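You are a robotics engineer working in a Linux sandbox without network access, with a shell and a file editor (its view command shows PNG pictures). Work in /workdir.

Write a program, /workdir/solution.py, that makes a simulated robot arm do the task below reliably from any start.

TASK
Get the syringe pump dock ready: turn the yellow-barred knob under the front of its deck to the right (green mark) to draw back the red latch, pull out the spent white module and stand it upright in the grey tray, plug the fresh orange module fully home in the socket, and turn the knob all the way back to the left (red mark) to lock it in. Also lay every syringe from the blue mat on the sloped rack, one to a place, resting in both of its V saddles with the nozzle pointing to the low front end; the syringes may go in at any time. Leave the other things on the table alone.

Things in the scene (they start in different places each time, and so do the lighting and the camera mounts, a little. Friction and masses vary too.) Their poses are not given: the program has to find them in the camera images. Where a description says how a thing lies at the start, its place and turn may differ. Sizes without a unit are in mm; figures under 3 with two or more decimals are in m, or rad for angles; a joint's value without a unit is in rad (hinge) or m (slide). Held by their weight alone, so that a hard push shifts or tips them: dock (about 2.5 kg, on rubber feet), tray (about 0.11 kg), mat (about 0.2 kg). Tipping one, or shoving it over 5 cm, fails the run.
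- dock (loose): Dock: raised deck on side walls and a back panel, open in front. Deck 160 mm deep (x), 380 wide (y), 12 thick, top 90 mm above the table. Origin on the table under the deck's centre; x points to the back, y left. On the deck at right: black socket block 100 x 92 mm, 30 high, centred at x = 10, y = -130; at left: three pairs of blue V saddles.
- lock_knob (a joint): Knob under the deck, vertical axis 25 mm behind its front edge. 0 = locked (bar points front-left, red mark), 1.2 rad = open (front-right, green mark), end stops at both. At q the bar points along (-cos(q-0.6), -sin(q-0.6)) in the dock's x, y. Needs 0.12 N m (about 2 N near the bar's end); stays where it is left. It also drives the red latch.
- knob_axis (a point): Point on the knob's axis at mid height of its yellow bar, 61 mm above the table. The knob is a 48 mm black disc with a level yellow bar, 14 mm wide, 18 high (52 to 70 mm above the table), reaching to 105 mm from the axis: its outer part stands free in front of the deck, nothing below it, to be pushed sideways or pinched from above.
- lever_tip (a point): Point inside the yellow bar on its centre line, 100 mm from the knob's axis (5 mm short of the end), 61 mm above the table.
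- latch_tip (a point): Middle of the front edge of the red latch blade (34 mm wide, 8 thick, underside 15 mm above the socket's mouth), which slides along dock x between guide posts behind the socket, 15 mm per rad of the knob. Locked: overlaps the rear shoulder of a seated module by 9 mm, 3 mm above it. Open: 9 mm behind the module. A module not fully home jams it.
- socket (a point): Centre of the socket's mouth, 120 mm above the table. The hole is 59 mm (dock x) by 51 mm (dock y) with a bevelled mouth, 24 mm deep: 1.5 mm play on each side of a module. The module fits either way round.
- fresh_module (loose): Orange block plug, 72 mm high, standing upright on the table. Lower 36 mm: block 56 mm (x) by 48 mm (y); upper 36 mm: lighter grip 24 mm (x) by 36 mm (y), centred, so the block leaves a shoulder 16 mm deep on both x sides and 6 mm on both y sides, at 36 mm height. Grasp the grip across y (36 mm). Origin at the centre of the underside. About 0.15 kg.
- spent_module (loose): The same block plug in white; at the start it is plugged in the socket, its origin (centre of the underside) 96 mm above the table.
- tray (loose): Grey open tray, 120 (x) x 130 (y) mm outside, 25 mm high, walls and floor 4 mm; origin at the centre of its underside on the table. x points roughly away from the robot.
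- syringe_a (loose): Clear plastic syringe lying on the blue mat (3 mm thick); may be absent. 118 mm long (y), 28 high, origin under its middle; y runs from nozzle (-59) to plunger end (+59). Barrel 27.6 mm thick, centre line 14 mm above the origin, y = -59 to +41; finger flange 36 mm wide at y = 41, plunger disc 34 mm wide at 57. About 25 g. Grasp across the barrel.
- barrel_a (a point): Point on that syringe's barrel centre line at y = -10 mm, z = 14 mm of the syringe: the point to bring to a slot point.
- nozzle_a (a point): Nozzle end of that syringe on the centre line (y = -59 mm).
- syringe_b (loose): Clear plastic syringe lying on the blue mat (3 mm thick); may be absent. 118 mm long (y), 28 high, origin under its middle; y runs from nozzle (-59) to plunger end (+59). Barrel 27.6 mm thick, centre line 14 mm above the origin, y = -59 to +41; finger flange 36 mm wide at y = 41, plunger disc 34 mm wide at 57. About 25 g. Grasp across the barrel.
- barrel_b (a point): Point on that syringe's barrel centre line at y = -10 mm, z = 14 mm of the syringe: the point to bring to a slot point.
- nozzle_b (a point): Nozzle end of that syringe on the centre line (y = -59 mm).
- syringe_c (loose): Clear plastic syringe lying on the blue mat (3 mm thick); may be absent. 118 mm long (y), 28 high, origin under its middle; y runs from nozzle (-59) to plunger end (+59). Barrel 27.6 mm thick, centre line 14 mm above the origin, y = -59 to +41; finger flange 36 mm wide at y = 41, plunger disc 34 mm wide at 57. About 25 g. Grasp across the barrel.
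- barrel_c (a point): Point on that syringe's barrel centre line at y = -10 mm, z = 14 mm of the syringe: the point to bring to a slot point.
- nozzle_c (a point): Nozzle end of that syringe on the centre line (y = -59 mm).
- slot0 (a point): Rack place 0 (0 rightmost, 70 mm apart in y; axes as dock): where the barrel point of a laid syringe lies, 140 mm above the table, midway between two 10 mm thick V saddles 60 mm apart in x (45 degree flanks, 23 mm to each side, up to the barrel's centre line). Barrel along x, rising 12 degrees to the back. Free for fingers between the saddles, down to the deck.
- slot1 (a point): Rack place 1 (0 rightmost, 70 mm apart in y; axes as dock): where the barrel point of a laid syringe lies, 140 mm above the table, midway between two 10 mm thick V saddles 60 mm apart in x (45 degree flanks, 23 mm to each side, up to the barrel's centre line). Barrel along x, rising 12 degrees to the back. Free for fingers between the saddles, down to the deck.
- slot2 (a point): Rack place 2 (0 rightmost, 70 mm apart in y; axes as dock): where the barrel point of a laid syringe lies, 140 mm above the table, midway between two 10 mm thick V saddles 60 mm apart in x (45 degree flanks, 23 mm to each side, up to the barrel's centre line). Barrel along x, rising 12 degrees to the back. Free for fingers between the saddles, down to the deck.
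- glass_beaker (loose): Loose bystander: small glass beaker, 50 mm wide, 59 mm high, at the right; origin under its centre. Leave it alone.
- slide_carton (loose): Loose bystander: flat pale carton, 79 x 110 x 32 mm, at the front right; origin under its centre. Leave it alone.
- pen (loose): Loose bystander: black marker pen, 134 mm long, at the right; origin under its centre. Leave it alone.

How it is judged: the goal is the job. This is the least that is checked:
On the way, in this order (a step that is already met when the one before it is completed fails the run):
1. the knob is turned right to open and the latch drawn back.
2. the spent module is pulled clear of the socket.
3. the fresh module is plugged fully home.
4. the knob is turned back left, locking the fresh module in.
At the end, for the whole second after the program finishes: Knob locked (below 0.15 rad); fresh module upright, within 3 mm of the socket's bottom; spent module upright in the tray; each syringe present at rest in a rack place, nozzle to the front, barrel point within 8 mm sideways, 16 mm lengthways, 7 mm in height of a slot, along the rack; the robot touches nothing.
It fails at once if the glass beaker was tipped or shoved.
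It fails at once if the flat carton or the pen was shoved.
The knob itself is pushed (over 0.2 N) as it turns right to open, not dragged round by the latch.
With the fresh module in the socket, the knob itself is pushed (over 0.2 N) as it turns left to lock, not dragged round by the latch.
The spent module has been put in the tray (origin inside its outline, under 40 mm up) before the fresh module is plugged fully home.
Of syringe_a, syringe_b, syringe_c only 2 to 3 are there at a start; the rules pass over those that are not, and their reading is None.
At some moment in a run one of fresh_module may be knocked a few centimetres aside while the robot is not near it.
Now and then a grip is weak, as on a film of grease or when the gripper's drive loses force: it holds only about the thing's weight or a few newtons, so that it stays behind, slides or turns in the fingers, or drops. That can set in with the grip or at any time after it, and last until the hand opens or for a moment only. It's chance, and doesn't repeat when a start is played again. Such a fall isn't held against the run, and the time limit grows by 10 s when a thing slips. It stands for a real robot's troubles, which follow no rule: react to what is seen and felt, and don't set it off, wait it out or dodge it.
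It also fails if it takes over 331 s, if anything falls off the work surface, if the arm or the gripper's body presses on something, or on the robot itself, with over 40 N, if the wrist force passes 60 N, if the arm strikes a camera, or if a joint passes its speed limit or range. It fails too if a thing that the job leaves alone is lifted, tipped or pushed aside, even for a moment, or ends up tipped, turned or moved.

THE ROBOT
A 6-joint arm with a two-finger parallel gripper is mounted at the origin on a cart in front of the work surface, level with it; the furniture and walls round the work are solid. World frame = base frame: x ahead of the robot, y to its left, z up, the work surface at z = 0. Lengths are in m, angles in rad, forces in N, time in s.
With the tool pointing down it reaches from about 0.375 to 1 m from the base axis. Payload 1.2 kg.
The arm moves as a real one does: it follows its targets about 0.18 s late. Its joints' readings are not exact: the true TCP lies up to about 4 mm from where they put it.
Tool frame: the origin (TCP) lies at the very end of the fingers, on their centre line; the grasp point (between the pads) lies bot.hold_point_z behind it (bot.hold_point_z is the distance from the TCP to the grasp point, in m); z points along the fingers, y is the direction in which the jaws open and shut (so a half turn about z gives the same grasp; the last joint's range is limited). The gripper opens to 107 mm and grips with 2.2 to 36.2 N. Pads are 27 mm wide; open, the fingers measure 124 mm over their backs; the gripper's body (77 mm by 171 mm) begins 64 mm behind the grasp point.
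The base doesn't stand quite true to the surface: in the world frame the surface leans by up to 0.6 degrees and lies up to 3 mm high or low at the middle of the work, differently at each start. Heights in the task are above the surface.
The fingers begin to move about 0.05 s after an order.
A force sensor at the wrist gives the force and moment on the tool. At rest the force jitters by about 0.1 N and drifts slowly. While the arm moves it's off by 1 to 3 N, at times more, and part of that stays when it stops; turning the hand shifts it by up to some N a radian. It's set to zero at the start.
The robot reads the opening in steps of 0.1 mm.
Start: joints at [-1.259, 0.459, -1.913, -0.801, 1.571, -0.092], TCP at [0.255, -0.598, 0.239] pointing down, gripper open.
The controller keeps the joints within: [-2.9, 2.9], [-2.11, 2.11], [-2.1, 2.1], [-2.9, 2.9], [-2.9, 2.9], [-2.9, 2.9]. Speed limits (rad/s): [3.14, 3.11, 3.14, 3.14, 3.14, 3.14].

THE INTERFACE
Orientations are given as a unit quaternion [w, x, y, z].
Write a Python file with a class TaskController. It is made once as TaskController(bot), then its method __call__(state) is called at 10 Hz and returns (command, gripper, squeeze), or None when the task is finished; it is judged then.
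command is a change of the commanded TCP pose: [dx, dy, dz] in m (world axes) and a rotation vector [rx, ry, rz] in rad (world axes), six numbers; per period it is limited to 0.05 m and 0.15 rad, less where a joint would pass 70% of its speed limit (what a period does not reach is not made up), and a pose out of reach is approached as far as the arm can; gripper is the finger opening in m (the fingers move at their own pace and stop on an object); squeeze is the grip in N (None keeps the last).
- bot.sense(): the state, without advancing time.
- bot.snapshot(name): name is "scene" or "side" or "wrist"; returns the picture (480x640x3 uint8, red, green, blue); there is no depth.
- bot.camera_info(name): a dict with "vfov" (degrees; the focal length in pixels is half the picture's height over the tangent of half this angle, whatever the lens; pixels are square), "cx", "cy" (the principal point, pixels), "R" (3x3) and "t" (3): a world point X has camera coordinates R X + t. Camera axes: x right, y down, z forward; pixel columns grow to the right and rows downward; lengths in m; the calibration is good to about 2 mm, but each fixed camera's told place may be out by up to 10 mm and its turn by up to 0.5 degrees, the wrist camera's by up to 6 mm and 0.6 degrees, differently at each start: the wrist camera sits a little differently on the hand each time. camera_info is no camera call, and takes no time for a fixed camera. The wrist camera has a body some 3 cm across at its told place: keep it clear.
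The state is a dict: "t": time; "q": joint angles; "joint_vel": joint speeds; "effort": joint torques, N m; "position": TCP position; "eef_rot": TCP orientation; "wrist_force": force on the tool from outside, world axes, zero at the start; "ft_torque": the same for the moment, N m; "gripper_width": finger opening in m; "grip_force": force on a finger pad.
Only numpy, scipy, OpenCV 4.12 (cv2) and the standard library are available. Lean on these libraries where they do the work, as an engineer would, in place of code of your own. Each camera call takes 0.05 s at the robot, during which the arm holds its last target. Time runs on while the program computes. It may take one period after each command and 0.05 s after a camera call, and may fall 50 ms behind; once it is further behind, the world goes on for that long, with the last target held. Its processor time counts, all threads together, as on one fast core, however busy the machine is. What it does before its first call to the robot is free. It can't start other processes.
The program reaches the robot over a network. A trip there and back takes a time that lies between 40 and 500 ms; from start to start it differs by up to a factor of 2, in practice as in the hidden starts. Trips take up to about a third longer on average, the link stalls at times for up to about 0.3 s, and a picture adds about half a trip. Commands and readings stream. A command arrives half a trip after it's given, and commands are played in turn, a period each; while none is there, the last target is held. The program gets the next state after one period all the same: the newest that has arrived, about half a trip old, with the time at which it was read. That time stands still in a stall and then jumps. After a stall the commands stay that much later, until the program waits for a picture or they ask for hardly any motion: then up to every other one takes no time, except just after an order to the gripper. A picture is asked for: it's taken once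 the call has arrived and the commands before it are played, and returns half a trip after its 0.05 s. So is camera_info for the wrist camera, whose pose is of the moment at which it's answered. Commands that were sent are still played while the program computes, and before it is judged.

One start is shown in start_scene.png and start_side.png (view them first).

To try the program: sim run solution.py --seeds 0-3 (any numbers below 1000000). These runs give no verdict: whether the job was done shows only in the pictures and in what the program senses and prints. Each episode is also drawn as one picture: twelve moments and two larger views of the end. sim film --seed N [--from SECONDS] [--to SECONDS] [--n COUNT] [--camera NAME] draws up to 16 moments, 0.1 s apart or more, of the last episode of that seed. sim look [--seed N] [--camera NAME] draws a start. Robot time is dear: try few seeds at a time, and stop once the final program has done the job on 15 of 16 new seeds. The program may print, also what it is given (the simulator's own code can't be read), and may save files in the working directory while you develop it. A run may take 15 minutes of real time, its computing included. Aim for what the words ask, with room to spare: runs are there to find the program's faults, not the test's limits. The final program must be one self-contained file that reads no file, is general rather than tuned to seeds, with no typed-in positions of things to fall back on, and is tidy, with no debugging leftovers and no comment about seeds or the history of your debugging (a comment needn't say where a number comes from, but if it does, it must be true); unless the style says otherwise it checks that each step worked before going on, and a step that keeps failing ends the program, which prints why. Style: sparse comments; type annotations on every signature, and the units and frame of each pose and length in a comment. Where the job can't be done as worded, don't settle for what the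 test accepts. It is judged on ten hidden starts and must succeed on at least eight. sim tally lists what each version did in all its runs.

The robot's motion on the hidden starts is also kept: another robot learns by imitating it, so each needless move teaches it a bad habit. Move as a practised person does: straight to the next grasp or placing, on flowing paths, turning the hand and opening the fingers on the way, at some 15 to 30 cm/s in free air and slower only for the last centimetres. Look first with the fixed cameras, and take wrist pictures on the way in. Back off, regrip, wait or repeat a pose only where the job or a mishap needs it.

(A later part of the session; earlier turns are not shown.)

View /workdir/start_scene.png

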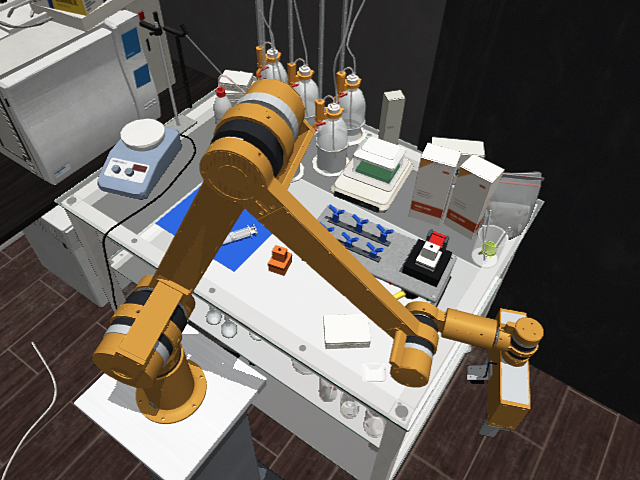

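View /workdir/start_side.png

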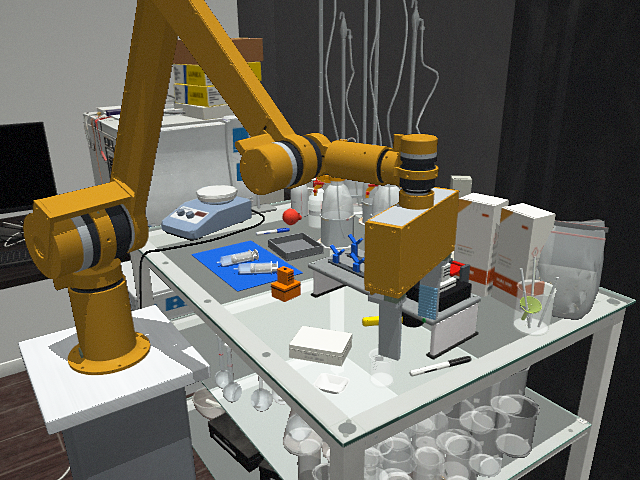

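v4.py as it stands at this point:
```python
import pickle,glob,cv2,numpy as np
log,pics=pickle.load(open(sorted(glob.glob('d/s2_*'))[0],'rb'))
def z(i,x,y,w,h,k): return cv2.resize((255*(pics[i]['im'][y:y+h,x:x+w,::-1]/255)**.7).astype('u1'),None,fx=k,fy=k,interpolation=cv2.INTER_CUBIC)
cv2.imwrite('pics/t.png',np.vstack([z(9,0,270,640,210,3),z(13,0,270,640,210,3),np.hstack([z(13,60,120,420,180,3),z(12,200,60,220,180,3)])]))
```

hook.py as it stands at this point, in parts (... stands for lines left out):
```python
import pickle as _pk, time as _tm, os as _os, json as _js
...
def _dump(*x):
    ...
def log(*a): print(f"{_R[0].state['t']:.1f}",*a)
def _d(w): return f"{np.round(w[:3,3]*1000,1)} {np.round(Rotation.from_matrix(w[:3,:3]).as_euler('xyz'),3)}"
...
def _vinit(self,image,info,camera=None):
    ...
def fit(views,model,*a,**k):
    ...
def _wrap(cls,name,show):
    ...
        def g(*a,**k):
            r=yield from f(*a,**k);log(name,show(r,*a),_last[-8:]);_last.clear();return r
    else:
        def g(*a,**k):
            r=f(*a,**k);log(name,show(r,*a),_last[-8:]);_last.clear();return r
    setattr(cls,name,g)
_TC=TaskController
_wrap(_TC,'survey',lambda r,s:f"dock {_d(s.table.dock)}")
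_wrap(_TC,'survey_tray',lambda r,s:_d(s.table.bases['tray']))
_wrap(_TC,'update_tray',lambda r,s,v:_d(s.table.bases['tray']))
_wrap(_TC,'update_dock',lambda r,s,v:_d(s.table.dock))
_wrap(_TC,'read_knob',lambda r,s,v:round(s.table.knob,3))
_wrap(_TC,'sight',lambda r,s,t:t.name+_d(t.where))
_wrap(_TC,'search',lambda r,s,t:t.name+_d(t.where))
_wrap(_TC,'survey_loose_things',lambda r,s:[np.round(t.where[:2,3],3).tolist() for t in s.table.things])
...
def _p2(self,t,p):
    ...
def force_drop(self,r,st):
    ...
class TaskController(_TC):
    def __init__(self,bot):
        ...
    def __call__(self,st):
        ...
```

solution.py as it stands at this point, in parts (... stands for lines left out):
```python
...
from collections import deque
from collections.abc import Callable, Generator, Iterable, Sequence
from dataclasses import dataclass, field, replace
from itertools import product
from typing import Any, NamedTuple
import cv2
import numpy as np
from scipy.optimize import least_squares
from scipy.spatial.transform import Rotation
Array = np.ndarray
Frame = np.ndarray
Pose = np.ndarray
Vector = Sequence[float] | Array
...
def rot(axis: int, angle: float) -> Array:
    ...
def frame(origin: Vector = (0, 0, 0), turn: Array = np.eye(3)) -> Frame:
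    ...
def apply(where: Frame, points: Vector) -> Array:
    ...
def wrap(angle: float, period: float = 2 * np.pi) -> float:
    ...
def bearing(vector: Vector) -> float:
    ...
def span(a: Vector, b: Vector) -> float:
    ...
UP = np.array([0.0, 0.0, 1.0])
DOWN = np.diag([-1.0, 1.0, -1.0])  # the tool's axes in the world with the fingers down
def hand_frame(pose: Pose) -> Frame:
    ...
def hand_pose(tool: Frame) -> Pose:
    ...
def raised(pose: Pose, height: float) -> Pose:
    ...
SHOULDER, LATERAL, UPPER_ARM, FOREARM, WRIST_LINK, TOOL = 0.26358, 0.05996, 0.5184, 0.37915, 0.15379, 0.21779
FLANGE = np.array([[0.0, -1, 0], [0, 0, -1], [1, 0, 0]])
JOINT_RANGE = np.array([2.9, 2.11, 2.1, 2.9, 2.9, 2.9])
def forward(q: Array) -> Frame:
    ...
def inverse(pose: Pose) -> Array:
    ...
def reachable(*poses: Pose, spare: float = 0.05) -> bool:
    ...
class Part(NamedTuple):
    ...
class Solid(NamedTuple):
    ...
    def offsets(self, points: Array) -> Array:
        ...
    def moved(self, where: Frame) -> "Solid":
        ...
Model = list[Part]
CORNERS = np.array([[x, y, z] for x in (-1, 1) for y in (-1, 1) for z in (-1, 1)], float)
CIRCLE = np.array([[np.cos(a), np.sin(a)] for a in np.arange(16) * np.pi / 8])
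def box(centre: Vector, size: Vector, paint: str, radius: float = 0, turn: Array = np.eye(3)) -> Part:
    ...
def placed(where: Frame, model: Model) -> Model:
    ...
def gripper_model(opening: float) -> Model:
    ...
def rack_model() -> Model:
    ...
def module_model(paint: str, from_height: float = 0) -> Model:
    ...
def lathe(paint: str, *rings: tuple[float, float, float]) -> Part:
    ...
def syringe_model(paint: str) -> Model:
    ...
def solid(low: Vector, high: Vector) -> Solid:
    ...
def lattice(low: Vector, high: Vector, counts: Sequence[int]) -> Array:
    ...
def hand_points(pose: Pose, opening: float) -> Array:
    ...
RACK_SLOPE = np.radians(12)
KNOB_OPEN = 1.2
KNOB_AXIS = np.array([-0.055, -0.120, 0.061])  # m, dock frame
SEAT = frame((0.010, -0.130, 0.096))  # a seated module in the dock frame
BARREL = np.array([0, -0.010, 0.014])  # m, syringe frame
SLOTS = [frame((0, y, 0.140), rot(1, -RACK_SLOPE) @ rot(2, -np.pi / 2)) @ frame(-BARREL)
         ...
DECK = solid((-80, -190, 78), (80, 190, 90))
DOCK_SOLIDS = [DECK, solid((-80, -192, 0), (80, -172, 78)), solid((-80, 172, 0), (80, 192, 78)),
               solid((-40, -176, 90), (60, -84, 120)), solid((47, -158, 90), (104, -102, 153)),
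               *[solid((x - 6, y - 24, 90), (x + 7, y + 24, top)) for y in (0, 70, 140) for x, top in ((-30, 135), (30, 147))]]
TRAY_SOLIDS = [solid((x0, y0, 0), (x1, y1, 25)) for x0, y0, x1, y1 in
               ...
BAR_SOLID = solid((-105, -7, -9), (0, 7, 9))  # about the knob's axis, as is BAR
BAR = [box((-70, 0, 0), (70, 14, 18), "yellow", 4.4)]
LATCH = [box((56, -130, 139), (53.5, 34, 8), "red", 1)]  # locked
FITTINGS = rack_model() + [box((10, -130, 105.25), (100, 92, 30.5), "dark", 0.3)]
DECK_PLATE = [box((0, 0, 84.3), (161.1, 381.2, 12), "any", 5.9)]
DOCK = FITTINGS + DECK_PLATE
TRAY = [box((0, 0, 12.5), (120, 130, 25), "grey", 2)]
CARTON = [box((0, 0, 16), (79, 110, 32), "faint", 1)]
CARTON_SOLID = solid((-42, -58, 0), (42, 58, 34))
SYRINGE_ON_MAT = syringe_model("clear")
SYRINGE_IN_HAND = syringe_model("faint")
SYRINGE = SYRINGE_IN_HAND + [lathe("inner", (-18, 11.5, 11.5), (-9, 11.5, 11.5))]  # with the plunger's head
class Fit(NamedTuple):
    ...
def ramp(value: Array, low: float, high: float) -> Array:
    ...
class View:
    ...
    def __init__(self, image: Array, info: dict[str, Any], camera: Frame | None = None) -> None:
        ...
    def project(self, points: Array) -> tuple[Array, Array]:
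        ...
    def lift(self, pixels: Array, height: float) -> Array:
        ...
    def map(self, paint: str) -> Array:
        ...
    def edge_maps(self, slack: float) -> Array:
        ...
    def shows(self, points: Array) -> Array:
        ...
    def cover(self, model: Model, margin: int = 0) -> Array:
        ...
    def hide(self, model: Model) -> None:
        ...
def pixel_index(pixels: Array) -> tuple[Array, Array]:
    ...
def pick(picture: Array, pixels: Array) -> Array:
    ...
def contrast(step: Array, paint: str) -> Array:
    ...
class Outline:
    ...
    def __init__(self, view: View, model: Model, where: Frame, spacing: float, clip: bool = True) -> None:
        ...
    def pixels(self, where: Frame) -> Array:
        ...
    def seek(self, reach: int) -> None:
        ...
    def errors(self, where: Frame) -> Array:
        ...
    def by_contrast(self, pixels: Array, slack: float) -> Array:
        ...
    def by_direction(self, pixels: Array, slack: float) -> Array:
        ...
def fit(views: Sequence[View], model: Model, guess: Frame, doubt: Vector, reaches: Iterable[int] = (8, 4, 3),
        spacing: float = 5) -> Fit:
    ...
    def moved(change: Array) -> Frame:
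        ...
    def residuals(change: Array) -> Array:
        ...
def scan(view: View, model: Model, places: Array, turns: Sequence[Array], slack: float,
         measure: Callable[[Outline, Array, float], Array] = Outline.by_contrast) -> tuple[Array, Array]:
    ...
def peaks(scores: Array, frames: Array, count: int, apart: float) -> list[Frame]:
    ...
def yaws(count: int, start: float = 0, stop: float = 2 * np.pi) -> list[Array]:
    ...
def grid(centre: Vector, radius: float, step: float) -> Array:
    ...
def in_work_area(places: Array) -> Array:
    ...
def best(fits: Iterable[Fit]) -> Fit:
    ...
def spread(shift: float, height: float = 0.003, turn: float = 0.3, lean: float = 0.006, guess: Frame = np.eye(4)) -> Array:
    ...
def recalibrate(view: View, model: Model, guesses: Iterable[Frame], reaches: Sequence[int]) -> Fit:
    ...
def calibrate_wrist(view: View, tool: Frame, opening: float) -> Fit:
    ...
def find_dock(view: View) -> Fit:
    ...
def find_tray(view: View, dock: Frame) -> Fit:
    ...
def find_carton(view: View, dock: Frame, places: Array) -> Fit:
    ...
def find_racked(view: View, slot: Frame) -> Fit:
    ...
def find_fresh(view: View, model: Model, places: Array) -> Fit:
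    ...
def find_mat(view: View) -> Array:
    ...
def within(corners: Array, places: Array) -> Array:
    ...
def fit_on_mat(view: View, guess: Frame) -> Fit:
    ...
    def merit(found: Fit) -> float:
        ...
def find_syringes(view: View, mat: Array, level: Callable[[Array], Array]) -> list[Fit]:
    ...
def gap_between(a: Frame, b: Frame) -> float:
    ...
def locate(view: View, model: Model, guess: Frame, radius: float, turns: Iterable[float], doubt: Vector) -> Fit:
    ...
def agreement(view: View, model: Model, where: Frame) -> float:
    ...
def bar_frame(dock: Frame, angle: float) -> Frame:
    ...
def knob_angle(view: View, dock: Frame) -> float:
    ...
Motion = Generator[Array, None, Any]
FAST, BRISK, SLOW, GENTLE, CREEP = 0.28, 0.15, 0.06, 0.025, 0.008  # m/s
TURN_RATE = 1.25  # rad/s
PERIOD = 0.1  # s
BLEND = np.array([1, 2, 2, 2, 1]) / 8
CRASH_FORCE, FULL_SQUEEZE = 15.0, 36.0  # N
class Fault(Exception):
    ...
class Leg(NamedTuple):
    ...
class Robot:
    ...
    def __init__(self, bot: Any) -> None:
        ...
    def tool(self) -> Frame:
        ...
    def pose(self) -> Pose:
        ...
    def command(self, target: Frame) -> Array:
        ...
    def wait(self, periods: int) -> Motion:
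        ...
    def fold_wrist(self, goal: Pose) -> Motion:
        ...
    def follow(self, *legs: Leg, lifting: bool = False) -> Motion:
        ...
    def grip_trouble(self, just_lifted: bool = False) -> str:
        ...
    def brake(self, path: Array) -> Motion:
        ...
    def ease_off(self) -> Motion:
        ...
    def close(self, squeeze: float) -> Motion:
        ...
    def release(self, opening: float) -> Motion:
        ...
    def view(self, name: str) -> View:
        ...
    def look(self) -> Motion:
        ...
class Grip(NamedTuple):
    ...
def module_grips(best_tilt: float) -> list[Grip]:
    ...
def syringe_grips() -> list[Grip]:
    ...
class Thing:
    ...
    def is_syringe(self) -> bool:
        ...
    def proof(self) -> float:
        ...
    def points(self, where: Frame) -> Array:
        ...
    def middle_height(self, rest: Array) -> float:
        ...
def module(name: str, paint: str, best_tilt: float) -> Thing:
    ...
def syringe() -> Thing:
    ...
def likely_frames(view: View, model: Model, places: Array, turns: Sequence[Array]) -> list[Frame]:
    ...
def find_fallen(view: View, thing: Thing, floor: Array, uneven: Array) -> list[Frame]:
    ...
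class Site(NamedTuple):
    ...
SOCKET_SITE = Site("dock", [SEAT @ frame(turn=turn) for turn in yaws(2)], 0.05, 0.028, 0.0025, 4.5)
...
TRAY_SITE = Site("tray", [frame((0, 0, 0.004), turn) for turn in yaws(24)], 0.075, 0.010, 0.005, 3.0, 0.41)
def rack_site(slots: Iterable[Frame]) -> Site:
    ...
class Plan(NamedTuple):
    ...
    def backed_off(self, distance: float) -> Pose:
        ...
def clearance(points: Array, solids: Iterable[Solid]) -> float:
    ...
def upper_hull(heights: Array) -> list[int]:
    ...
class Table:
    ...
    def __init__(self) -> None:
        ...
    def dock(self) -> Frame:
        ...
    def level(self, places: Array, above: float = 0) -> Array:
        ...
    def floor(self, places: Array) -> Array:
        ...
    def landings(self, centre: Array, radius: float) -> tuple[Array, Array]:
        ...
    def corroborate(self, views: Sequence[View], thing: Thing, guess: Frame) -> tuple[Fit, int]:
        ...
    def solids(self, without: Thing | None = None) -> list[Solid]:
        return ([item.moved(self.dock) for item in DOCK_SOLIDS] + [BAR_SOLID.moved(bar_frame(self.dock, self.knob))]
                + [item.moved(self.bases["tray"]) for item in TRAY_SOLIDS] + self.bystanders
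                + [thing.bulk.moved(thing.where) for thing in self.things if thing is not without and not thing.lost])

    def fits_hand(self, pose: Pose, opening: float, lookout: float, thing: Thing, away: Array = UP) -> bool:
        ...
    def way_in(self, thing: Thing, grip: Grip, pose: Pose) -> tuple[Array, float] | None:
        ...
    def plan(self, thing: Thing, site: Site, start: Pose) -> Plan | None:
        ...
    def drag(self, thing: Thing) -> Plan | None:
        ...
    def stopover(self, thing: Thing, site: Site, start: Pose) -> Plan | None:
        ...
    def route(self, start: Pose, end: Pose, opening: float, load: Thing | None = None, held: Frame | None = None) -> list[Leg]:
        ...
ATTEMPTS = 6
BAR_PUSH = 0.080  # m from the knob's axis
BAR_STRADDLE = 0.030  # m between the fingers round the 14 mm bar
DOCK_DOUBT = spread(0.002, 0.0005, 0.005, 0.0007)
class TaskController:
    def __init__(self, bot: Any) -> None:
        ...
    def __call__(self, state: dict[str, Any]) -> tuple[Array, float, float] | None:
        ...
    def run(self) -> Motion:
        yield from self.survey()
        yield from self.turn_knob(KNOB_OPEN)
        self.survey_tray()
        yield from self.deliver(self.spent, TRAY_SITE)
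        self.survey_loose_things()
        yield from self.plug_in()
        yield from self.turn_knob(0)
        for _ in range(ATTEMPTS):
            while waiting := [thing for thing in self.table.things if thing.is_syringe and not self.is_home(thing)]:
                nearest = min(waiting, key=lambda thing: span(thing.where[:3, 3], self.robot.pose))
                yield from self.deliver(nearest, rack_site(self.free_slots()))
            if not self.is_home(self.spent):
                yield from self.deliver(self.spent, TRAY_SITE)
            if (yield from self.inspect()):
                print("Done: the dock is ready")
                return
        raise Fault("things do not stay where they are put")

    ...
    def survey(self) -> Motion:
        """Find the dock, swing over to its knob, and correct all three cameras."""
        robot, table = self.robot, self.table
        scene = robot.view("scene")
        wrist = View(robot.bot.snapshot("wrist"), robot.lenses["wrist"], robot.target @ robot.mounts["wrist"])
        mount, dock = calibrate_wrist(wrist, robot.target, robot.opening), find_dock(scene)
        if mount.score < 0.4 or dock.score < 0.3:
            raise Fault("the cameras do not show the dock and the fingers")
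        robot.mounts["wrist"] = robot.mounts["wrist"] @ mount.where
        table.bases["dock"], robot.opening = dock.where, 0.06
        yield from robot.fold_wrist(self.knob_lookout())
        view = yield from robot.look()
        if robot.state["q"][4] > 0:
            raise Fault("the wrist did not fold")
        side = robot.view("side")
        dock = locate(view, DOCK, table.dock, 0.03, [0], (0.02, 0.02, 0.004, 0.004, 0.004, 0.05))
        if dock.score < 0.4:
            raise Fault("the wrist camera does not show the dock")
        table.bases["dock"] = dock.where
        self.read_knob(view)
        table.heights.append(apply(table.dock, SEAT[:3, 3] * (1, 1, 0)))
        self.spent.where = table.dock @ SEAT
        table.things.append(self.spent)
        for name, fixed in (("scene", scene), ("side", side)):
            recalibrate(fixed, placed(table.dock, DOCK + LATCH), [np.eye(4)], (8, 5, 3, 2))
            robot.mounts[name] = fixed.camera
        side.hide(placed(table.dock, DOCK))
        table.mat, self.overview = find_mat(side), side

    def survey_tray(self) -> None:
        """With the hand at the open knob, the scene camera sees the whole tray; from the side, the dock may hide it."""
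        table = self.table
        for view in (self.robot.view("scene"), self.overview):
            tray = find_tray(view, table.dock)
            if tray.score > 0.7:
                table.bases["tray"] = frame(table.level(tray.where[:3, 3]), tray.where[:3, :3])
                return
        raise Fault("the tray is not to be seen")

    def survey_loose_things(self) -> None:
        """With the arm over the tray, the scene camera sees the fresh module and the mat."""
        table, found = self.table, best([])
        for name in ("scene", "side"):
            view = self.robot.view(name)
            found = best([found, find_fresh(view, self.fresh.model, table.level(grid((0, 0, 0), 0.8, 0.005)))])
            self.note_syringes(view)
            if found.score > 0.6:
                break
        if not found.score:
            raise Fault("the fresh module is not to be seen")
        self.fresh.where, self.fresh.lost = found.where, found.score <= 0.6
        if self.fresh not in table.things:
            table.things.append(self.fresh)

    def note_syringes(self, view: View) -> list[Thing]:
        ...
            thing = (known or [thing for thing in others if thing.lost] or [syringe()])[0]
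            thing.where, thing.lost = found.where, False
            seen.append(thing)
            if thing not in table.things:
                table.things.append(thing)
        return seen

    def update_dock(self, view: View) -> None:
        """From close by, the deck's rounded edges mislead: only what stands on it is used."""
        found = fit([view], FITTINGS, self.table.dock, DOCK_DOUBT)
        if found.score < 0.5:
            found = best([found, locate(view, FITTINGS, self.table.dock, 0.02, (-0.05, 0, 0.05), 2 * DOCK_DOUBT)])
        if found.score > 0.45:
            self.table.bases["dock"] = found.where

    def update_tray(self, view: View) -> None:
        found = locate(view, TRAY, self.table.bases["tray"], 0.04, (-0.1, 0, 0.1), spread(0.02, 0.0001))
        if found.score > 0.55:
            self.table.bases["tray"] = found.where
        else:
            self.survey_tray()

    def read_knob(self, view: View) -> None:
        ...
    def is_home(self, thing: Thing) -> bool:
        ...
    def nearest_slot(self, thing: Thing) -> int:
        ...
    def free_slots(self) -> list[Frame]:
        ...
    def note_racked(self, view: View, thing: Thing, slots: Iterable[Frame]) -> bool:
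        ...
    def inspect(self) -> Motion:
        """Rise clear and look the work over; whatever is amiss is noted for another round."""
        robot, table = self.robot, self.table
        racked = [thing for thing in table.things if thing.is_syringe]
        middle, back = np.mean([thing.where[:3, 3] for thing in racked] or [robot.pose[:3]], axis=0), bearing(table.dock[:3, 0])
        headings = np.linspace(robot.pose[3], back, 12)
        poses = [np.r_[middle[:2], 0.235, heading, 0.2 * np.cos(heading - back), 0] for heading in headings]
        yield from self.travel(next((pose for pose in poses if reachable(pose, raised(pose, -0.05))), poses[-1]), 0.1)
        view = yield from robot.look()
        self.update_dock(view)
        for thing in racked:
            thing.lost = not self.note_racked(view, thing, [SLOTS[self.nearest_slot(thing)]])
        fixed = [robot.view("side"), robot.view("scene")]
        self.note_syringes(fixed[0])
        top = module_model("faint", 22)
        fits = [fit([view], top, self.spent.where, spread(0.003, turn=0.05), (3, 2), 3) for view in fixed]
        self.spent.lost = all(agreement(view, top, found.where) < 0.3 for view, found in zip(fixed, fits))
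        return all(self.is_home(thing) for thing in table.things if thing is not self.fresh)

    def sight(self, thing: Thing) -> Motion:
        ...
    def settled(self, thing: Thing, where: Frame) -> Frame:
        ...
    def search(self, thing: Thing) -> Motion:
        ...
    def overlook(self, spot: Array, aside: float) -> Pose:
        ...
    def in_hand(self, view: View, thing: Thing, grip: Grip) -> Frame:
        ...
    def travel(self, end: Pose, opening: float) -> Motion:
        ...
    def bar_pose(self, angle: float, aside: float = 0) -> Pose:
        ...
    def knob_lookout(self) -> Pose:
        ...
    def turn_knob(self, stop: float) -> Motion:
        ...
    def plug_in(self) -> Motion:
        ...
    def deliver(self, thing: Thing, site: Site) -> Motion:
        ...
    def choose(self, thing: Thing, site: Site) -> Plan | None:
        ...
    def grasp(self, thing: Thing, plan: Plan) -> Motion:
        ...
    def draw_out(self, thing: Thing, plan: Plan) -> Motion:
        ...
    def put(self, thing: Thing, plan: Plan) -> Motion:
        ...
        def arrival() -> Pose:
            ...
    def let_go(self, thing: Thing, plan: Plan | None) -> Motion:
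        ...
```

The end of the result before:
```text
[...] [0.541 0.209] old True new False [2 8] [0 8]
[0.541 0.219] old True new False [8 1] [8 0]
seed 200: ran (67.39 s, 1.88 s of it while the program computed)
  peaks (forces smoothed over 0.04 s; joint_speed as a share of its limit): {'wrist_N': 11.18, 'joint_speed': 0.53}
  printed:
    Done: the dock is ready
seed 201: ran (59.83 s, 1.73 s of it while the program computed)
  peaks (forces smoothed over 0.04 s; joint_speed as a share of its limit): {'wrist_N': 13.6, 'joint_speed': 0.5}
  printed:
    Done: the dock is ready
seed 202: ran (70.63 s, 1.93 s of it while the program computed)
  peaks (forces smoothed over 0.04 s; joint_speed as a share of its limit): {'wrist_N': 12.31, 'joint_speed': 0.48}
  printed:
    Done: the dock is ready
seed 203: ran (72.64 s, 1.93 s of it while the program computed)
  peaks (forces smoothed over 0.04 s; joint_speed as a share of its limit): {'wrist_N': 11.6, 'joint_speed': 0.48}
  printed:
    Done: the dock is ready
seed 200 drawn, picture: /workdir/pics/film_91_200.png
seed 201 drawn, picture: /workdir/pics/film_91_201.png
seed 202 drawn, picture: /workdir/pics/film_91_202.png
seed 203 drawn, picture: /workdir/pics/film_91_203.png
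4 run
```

```bash
cd /workdir && cat > ends.py <<'E'
import sys,glob,cv2,numpy as np
T=[]
for s in sys.argv[1:]:
    im=cv2.imread(sorted(glob.glob(f'pics/film_*_{s}.png'),key=lambda f:int(f.split('_')[1]))[-1])
    w=im[675:1125,:600];z=cv2.resize(im[830:1030,770:1110],(765,450),interpolation=cv2.INTER_CUBIC);sc=cv2.resize(im[490:650,940:1160],(619,450),interpolation=cv2.INTER_CUBIC)
    r=np.hstack([w,z,sc]);cv2.putText(r,s,(610,30),0,1,(255,0,255),2);T.append(r)
cv2.imwrite('pics/t.png',np.vstack(T))
E
python3 ends.py 200 201 202 203
```

View /workdir/pics/t.png

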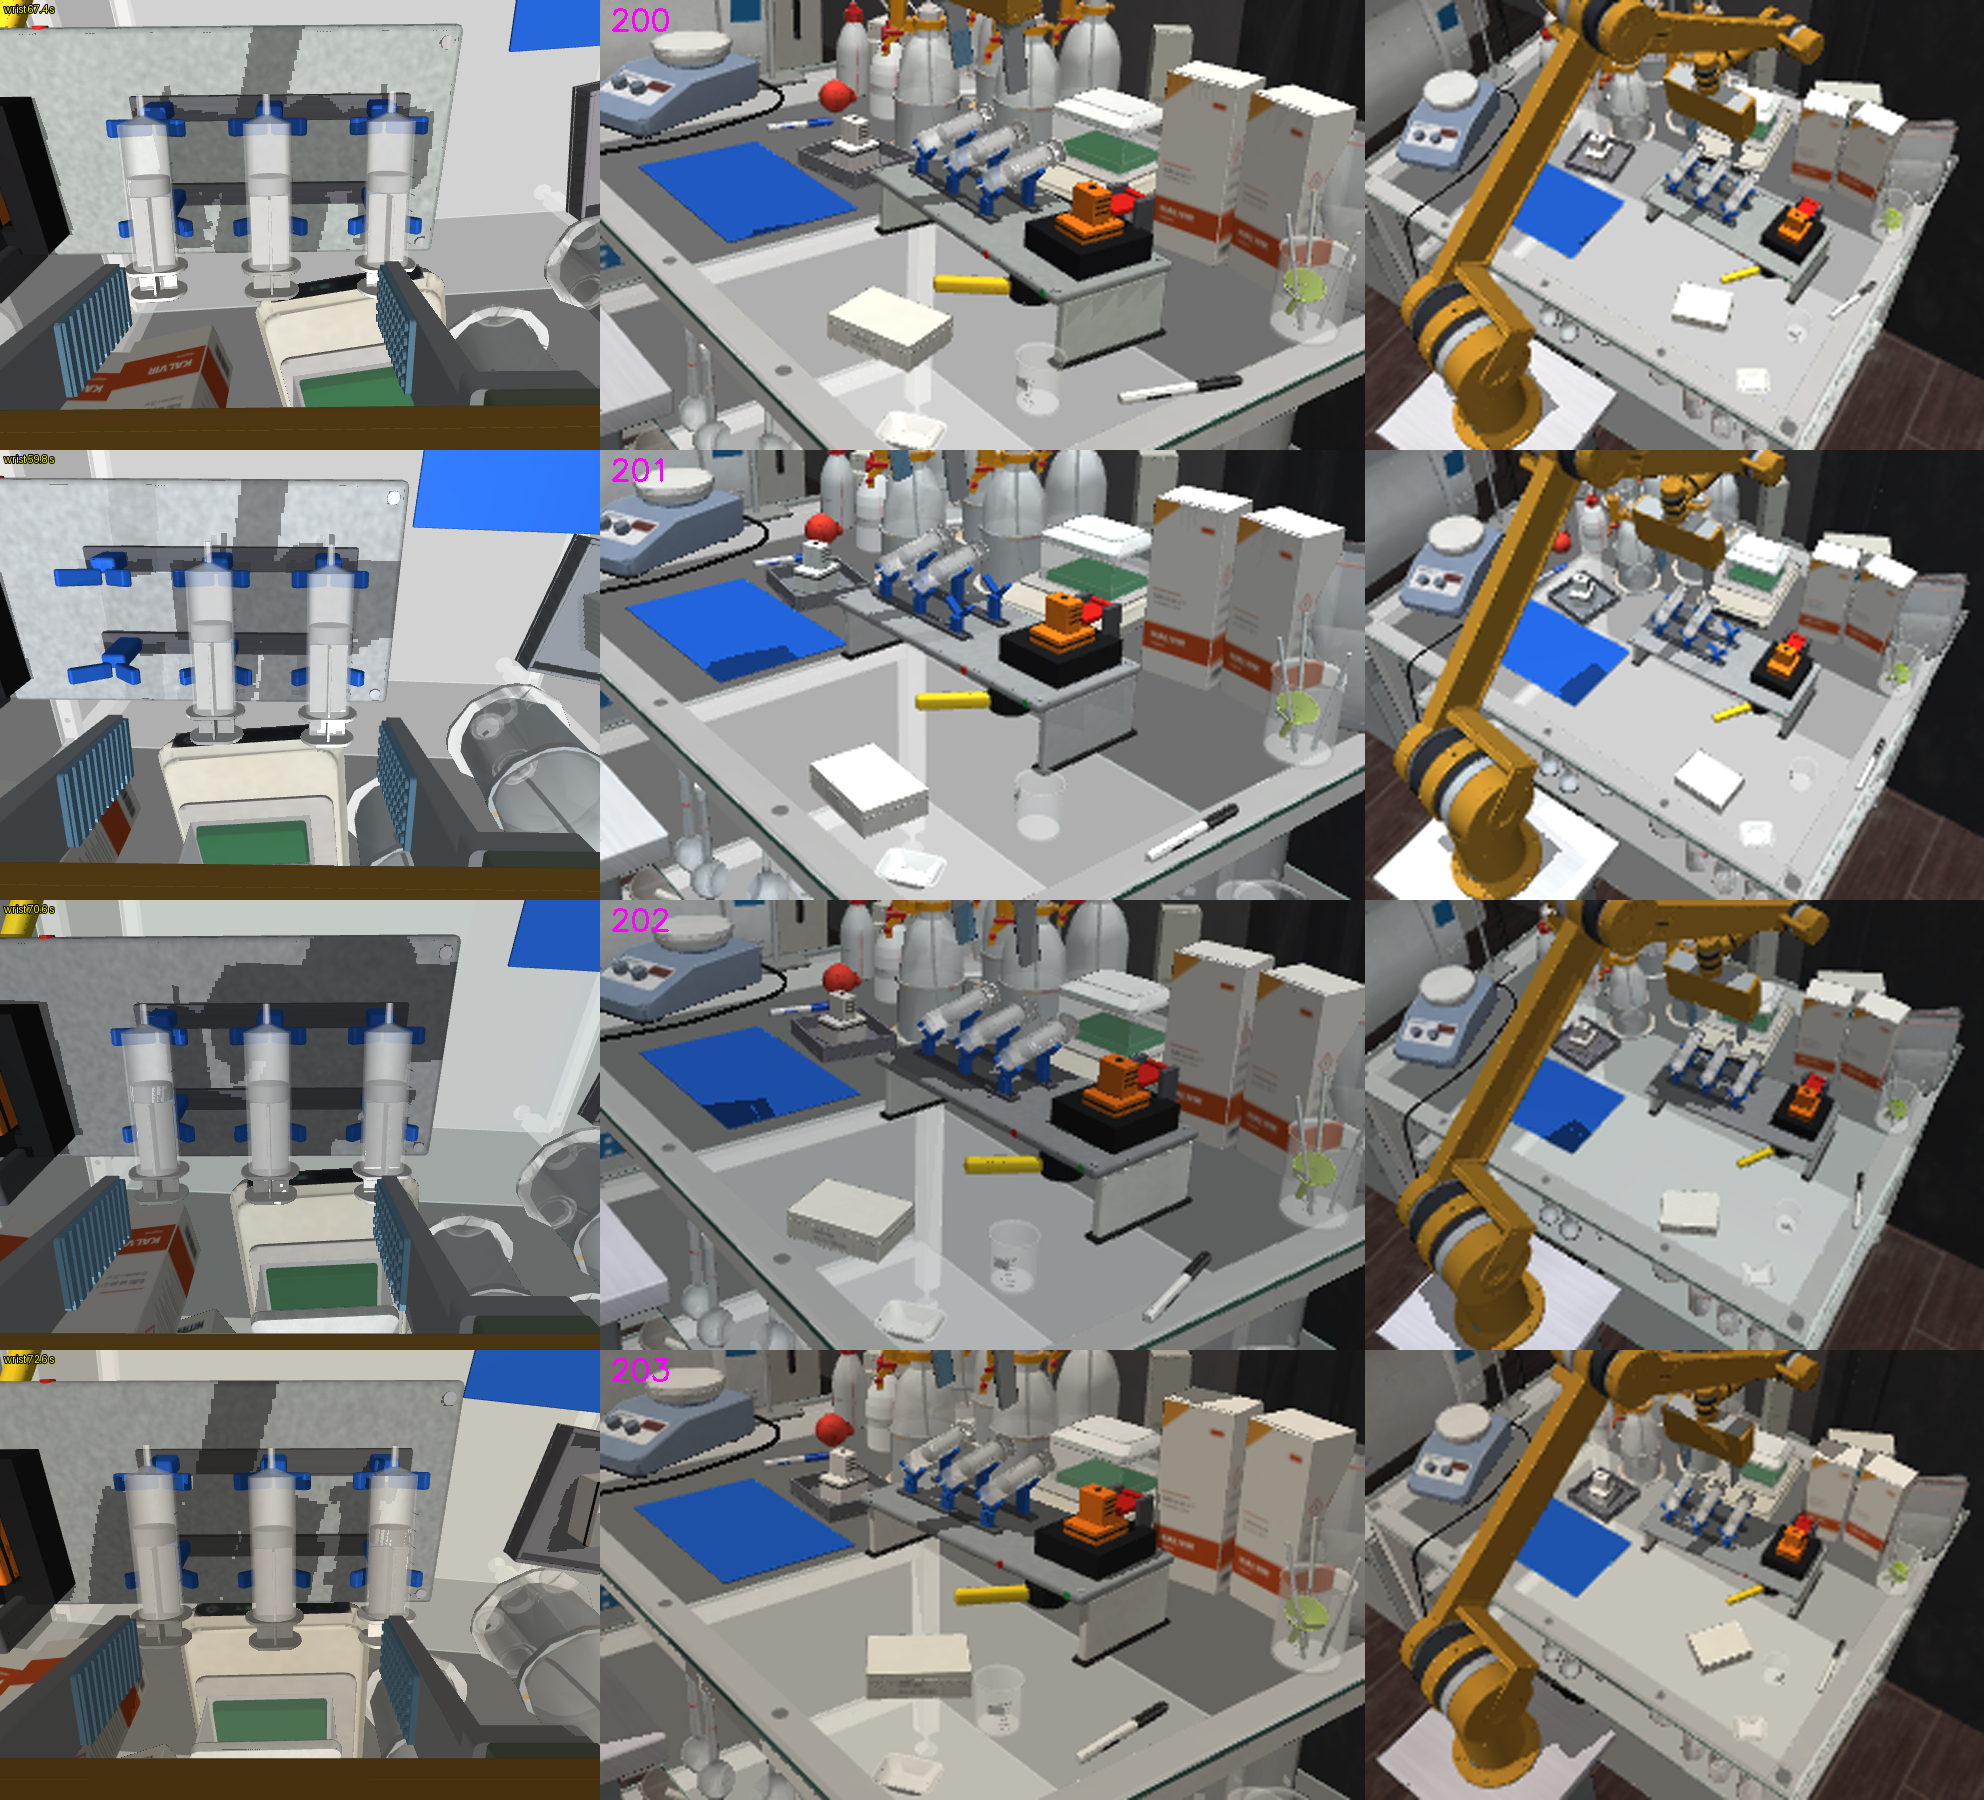

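```bash
cd /workdir && sim run solution.py --seeds 204-207 | grep -v drawn | cut -c1-200; python3 ends.py 204 205 206 207
```

View /workdir/pics/t.png

```text
seed 204: ran (10.83 s, 0.59 s of it while the program computed)
  peaks (forces smoothed over 0.04 s; joint_speed as a share of its limit): {'wrist_N': 7.12, 'joint_speed': 0.48}
  printed:
    Stopped: the tray is not to be seen
seed 205: ran (77.76 s, 2.21 s of it while the program computed)
  peaks (forces smoothed over 0.04 s; joint_speed as a share of its limit): {'wrist_N': 10.11, 'joint_speed': 0.48}
  printed:
    Trouble with the fresh module: the grip went slack
    Done: the dock is ready
seed 206: ran (59.01 s, 1.69 s of it while the program computed)
  peaks (forces smoothed over 0.04 s; joint_speed as a share of its limit): {'wrist_N': 11.49, 'joint_speed': 0.54}
  printed:
    Done: the dock is ready
seed 207: ran (68.09 s, 1.96 s of it while the program computed)
  peaks (forces smoothed over 0.04 s; joint_speed as a share of its limit): {'wrist_N': 11.74, 'joint_speed': 0.48}
  printed:
    Done: the dock is ready
4 run
```

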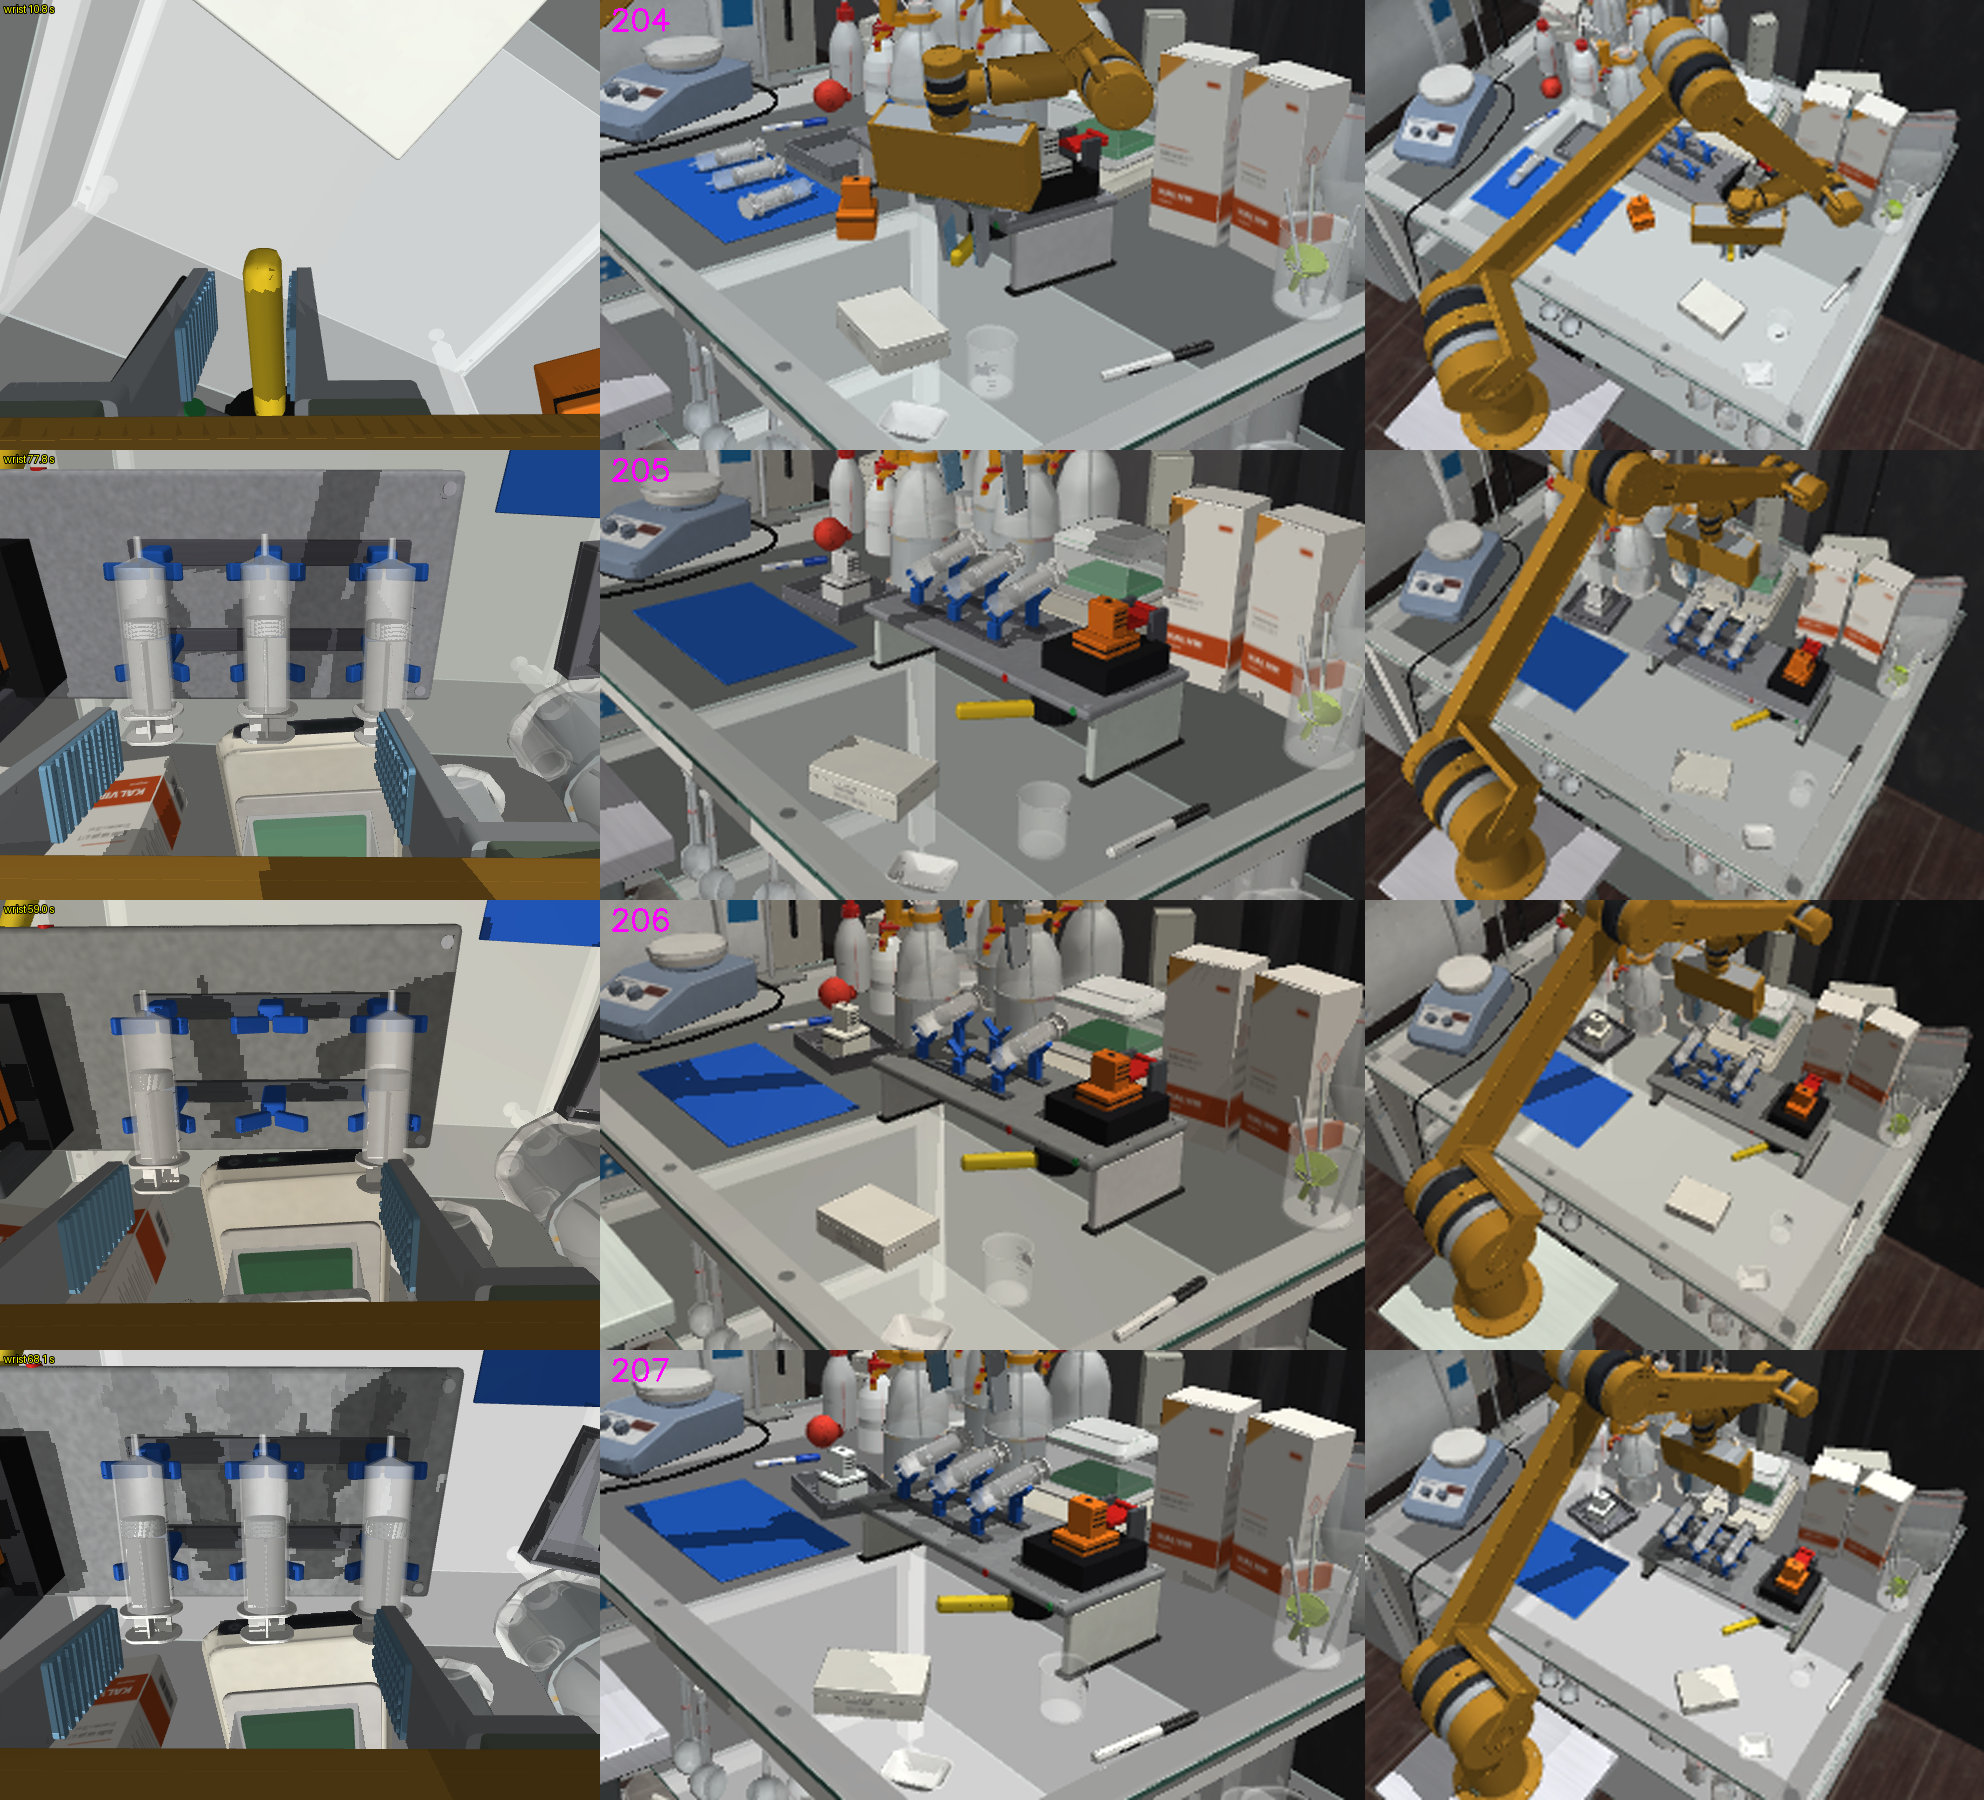

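```bash
cd /workdir && cp solution.py keep/solution_v17.py && python3 - <<'E'
s=open('p2.py').read()
def rep(a,b):
    global s
    assert s.count(a)==1,a
    s=s.replace(a,b)
rep('''        self.survey_tray()
        yield from self.deliver(self.spent, TRAY_SITE)
''','''        yield from self.seek_tray()
        yield from self.deliver(self.spent, TRAY_SITE)
''')
i=s.index('        table.mat, self.overview = find_mat(side), side\n');j=s.index('    def survey_loose_things')
s=s[:i]+'''        table.mat, self.overview = find_mat(side), side
        if not self.note_tray(side):
            self.note_tray(robot.view("scene"))

    def note_tray(self, view: View) -> bool:
        """Whether a fixed view shows the tray beyond doubt; if so, it is noted."""
        tray = find_tray(view, self.table.dock)
        if tray.score > 0.78:
            self.table.bases["tray"] = frame(self.table.level(tray.where[:3, 3]), tray.where[:3, :3])
        return tray.score > 0.78

    def seek_tray(self) -> Motion:
        """The dock and the arm may have hidden the tray so far; with the hand over the rack, the scene camera sees it."""
        dock = self.table.dock
        if "tray" in self.table.bases or self.note_tray(self.robot.view("scene")):
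            return
        yield from self.travel(np.r_[apply(dock, (0, 0.07, 0.235)), bearing(dock[:3, 0]), 0.2, 0], 0.06)
        yield from self.robot.wait(2)
        if not self.note_tray(self.robot.view("scene")):
            raise Fault("the tray is not to be seen")

'''+s[j:]
rep('''        else:
            self.survey_tray()
''','''        else:
            self.note_tray(self.robot.view("scene"))
''')
rep('self.table.bases["tray"], 0.04, (-0.1','self.table.bases["tray"], 0.05, (-0.1')
rep('''                + [item.moved(self.bases["tray"]) for item in TRAY_SOLIDS] + self.bystanders
''','''                + [item.moved(self.bases["tray"]) for item in TRAY_SOLIDS if "tray" in self.bases] + self.bystanders
''')
open('p2.py','w').write(s)
h=open('hook.py').read()
h=h.replace("_wrap(_TC,'survey_tray',lambda r,s:_d(s.table.bases['tray']))","_wrap(_TC,'note_tray',lambda r,s,v:(r,r and _d(s.table.bases['tray'])))")
open('hook.py','w').write(h)
open('hook2.py','w').write('''
_nt=_TC.note_tray;_k=[0]
def _nt2(self,v):
    r=_nt(self,v);_k[0]+=1
    if _k[0]<=3: self.table.bases.pop('tray',None);return False
    return r
_TC.note_tray=_nt2
''')
E
cat p1.py p2.py hook.py hook2.py > dev.py; sim run dev.py --seeds 204 > o; grep -v -E "update_dock" o | cut -c1-190
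```

```text
seed 204: ran (65.52 s, 2.4 s of it while the program computed)
  peaks (forces smoothed over 0.04 s; joint_speed as a share of its limit): {'wrist_N': 11.54, 'joint_speed': 0.49}
  printed:
    d/q_1730.pk
    5.3 read_knob -0.003 [0.78, 0.32, 0.58, 0.56, 0.58, 0.86, 0.86, 0.98]
    5.3 note_tray (np.False_, np.False_) [0.55, 0.69, 0.56, 0.59, 0.42]
    5.8 note_tray (np.True_, '[608.7 263.3   1.5] [ 0.001 -0.     0.011]') [0.88, 0.46, 0.63]
    5.8 survey dock [618.5 -37.5   1.8] [ 0.002  0.004 -0.073] []
    8.8 read_knob 1.195 [0.74]
    9.6 note_tray (np.False_, np.False_) [0.65, 0.41, 0.52]
    11.9 note_tray (np.True_, '[608.6 263.2   1.5] [ 0.001 -0.     0.011]') [0.88, 0.61, 0.54]
    13.8 sight spent module[ 619.8 -170.    97.1] [ 0.     0.006 -0.08 ] [0.98]
    15.8 grasp [ 0.6235 -0.1703  0.1442 -0.0799  0.4445  0.0001] w=0.036 skew=0.0 o=0.054 tray away=[-0.     -0.0001  1.    ] []
    19.2 in_hand [-0.7  0.   0.5] [0.    0.008 0.   ] [0.8]
    19.2 update_tray [610.1 258.1   1.6] [ 0.006 -0.006  0.023] [0.74, 0.57]
    21.4 put [0. 0. 0.] [0. 0. 0.] []
    21.7 survey_loose_things [[0.61, 0.258], [0.447, 0.261], [0.449, 0.162], [0.46, 0.342], [0.49, 0.035]] [0.84, 0.77, 0.81, 0.8, 0.78, 0.74, 0.67, 0.68]
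    24.3 sight fresh module[491.7  33.6   3.2] [ 0.001 -0.004  0.907] [0.98, 0.39]
    26.2 grasp [0.4929 0.035  0.0479 0.9067 0.2542 0.0011] w=0.036 skew=0.0 o=0.054 dock away=[ 0.0009 -0.0007  1.    ] []
    28.9 in_hand [-1.5  0.   0.3] [0.    0.002 0.   ] [0.8]
    31.3 put [-0.  0.  0.] [0. 0. 0.] []
    33.0 read_knob 1.2 [0.94]
    33.0 plug_in [ 0.1 -0.3 -0.5] [0.012 0.004 0.012] [0.71, 0.71, 0.71]
    35.9 read_knob -0.001 [0.79]
    38.7 sight syringe[451.2 160.2   6.3] [-0.005 -0.003  1.74 ] [0.59, 0.4, 0.49, 0.58, 0.27, 0.71, 0.79, 0.39]
    40.9 grasp [0.4591 0.1616 0.0123 0.1689 0.0054 0.0026] w=0.0274 skew=0 o=0.045 dock away=[ 0.0004 -0.0026  1.    ] []
    Trouble with the syringe: the way to [ 0.632  0.099  0.18   3.069 -0.205  0.449] is out of reach
    41.0 WEAK 0.9 tick 2
    41.4 weak over 0.8 tick 6
    43.1 sight syringe[451.2 159.8   6.3] [-0.007 -0.002  1.738] [0.57, 0.39, 0.52, 0.62, 0.28, 0.7, 0.75, 0.4]
    45.3 grasp [0.459  0.1611 0.0124 0.1673 0.0067 0.002 ] w=0.0274 skew=0 o=0.045 dock away=[ 0.0003 -0.002   1.    ] []
    Trouble with the syringe: the way to [ 0.632  0.099  0.18   3.069 -0.205  0.449] is out of reach
    47.6 sight syringe[451.6 158.8   6.3] [-0.006 -0.002  1.729] [0.63, 0.38, 0.44, 0.56, 0.28, 0.74, 0.76, 0.4]
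    49.8 grasp [0.4594 0.16   0.0123 0.1582 0.006  0.0021] w=0.0274 skew=0 o=0.045 dock away=[ 0.0003 -0.0021  1.    ] []
    Trouble with the syringe: the way to [ 0.632  0.099  0.18   3.069 -0.205  0.449] is out of reach
    52.0 sight syringe[451.5 157.7   6.3] [-0.007 -0.002  1.722] [0.73, 0.38, 0.47, 0.55, 0.28, 0.58, 0.58, 0.39]
    54.2 grasp [0.4593 0.1589 0.0124 0.1512 0.0073 0.0021] w=0.0274 skew=0 o=0.045 dock away=[ 0.0003 -0.0021  1.    ] []
    Trouble with the syringe: the way to [ 0.632  0.099  0.18   3.069 -0.205  0.449] is out of reach
    56.6 sight syringe[451.5 156.7   6.4] [-0.007 -0.002  1.715] [0.55, 0.28, 0.7, 0.72, 0.38, 0.56, 0.62, 0.36]
    58.8 grasp [0.4594 0.1578 0.0124 0.1438 0.0074 0.0022] w=0.0274 skew=0 o=0.045 dock away=[ 0.0003 -0.0022  1.    ] []
    Trouble with the syringe: the way to [ 0.632  0.099  0.18   3.069 -0.205  0.449] is out of reach
    59.1 WEAK 2.1 tick 4
    59.3 weak over 2.1 tick 6
    61.1 sight syringe[451.6 155.7   6.3] [-0.007 -0.002  1.71 ] [0.59, 0.27, 0.57, 0.64, 0.37, 0.74, 0.74, 0.39]
    63.3 grasp [0.4595 0.1568 0.0123 0.1393 0.0072 0.0024] w=0.0274 skew=0 o=0.045 dock away=[ 0.0003 -0.0024  1.    ] []
    Trouble with the syringe: the way to [ 0.632  0.099  0.18   3.069 -0.205  0.449] is out of reach
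    Stopped: the syringe could not be put in its place
seed 204 drawn, picture: /workdir/pics/film_96_204.png
1 run
```

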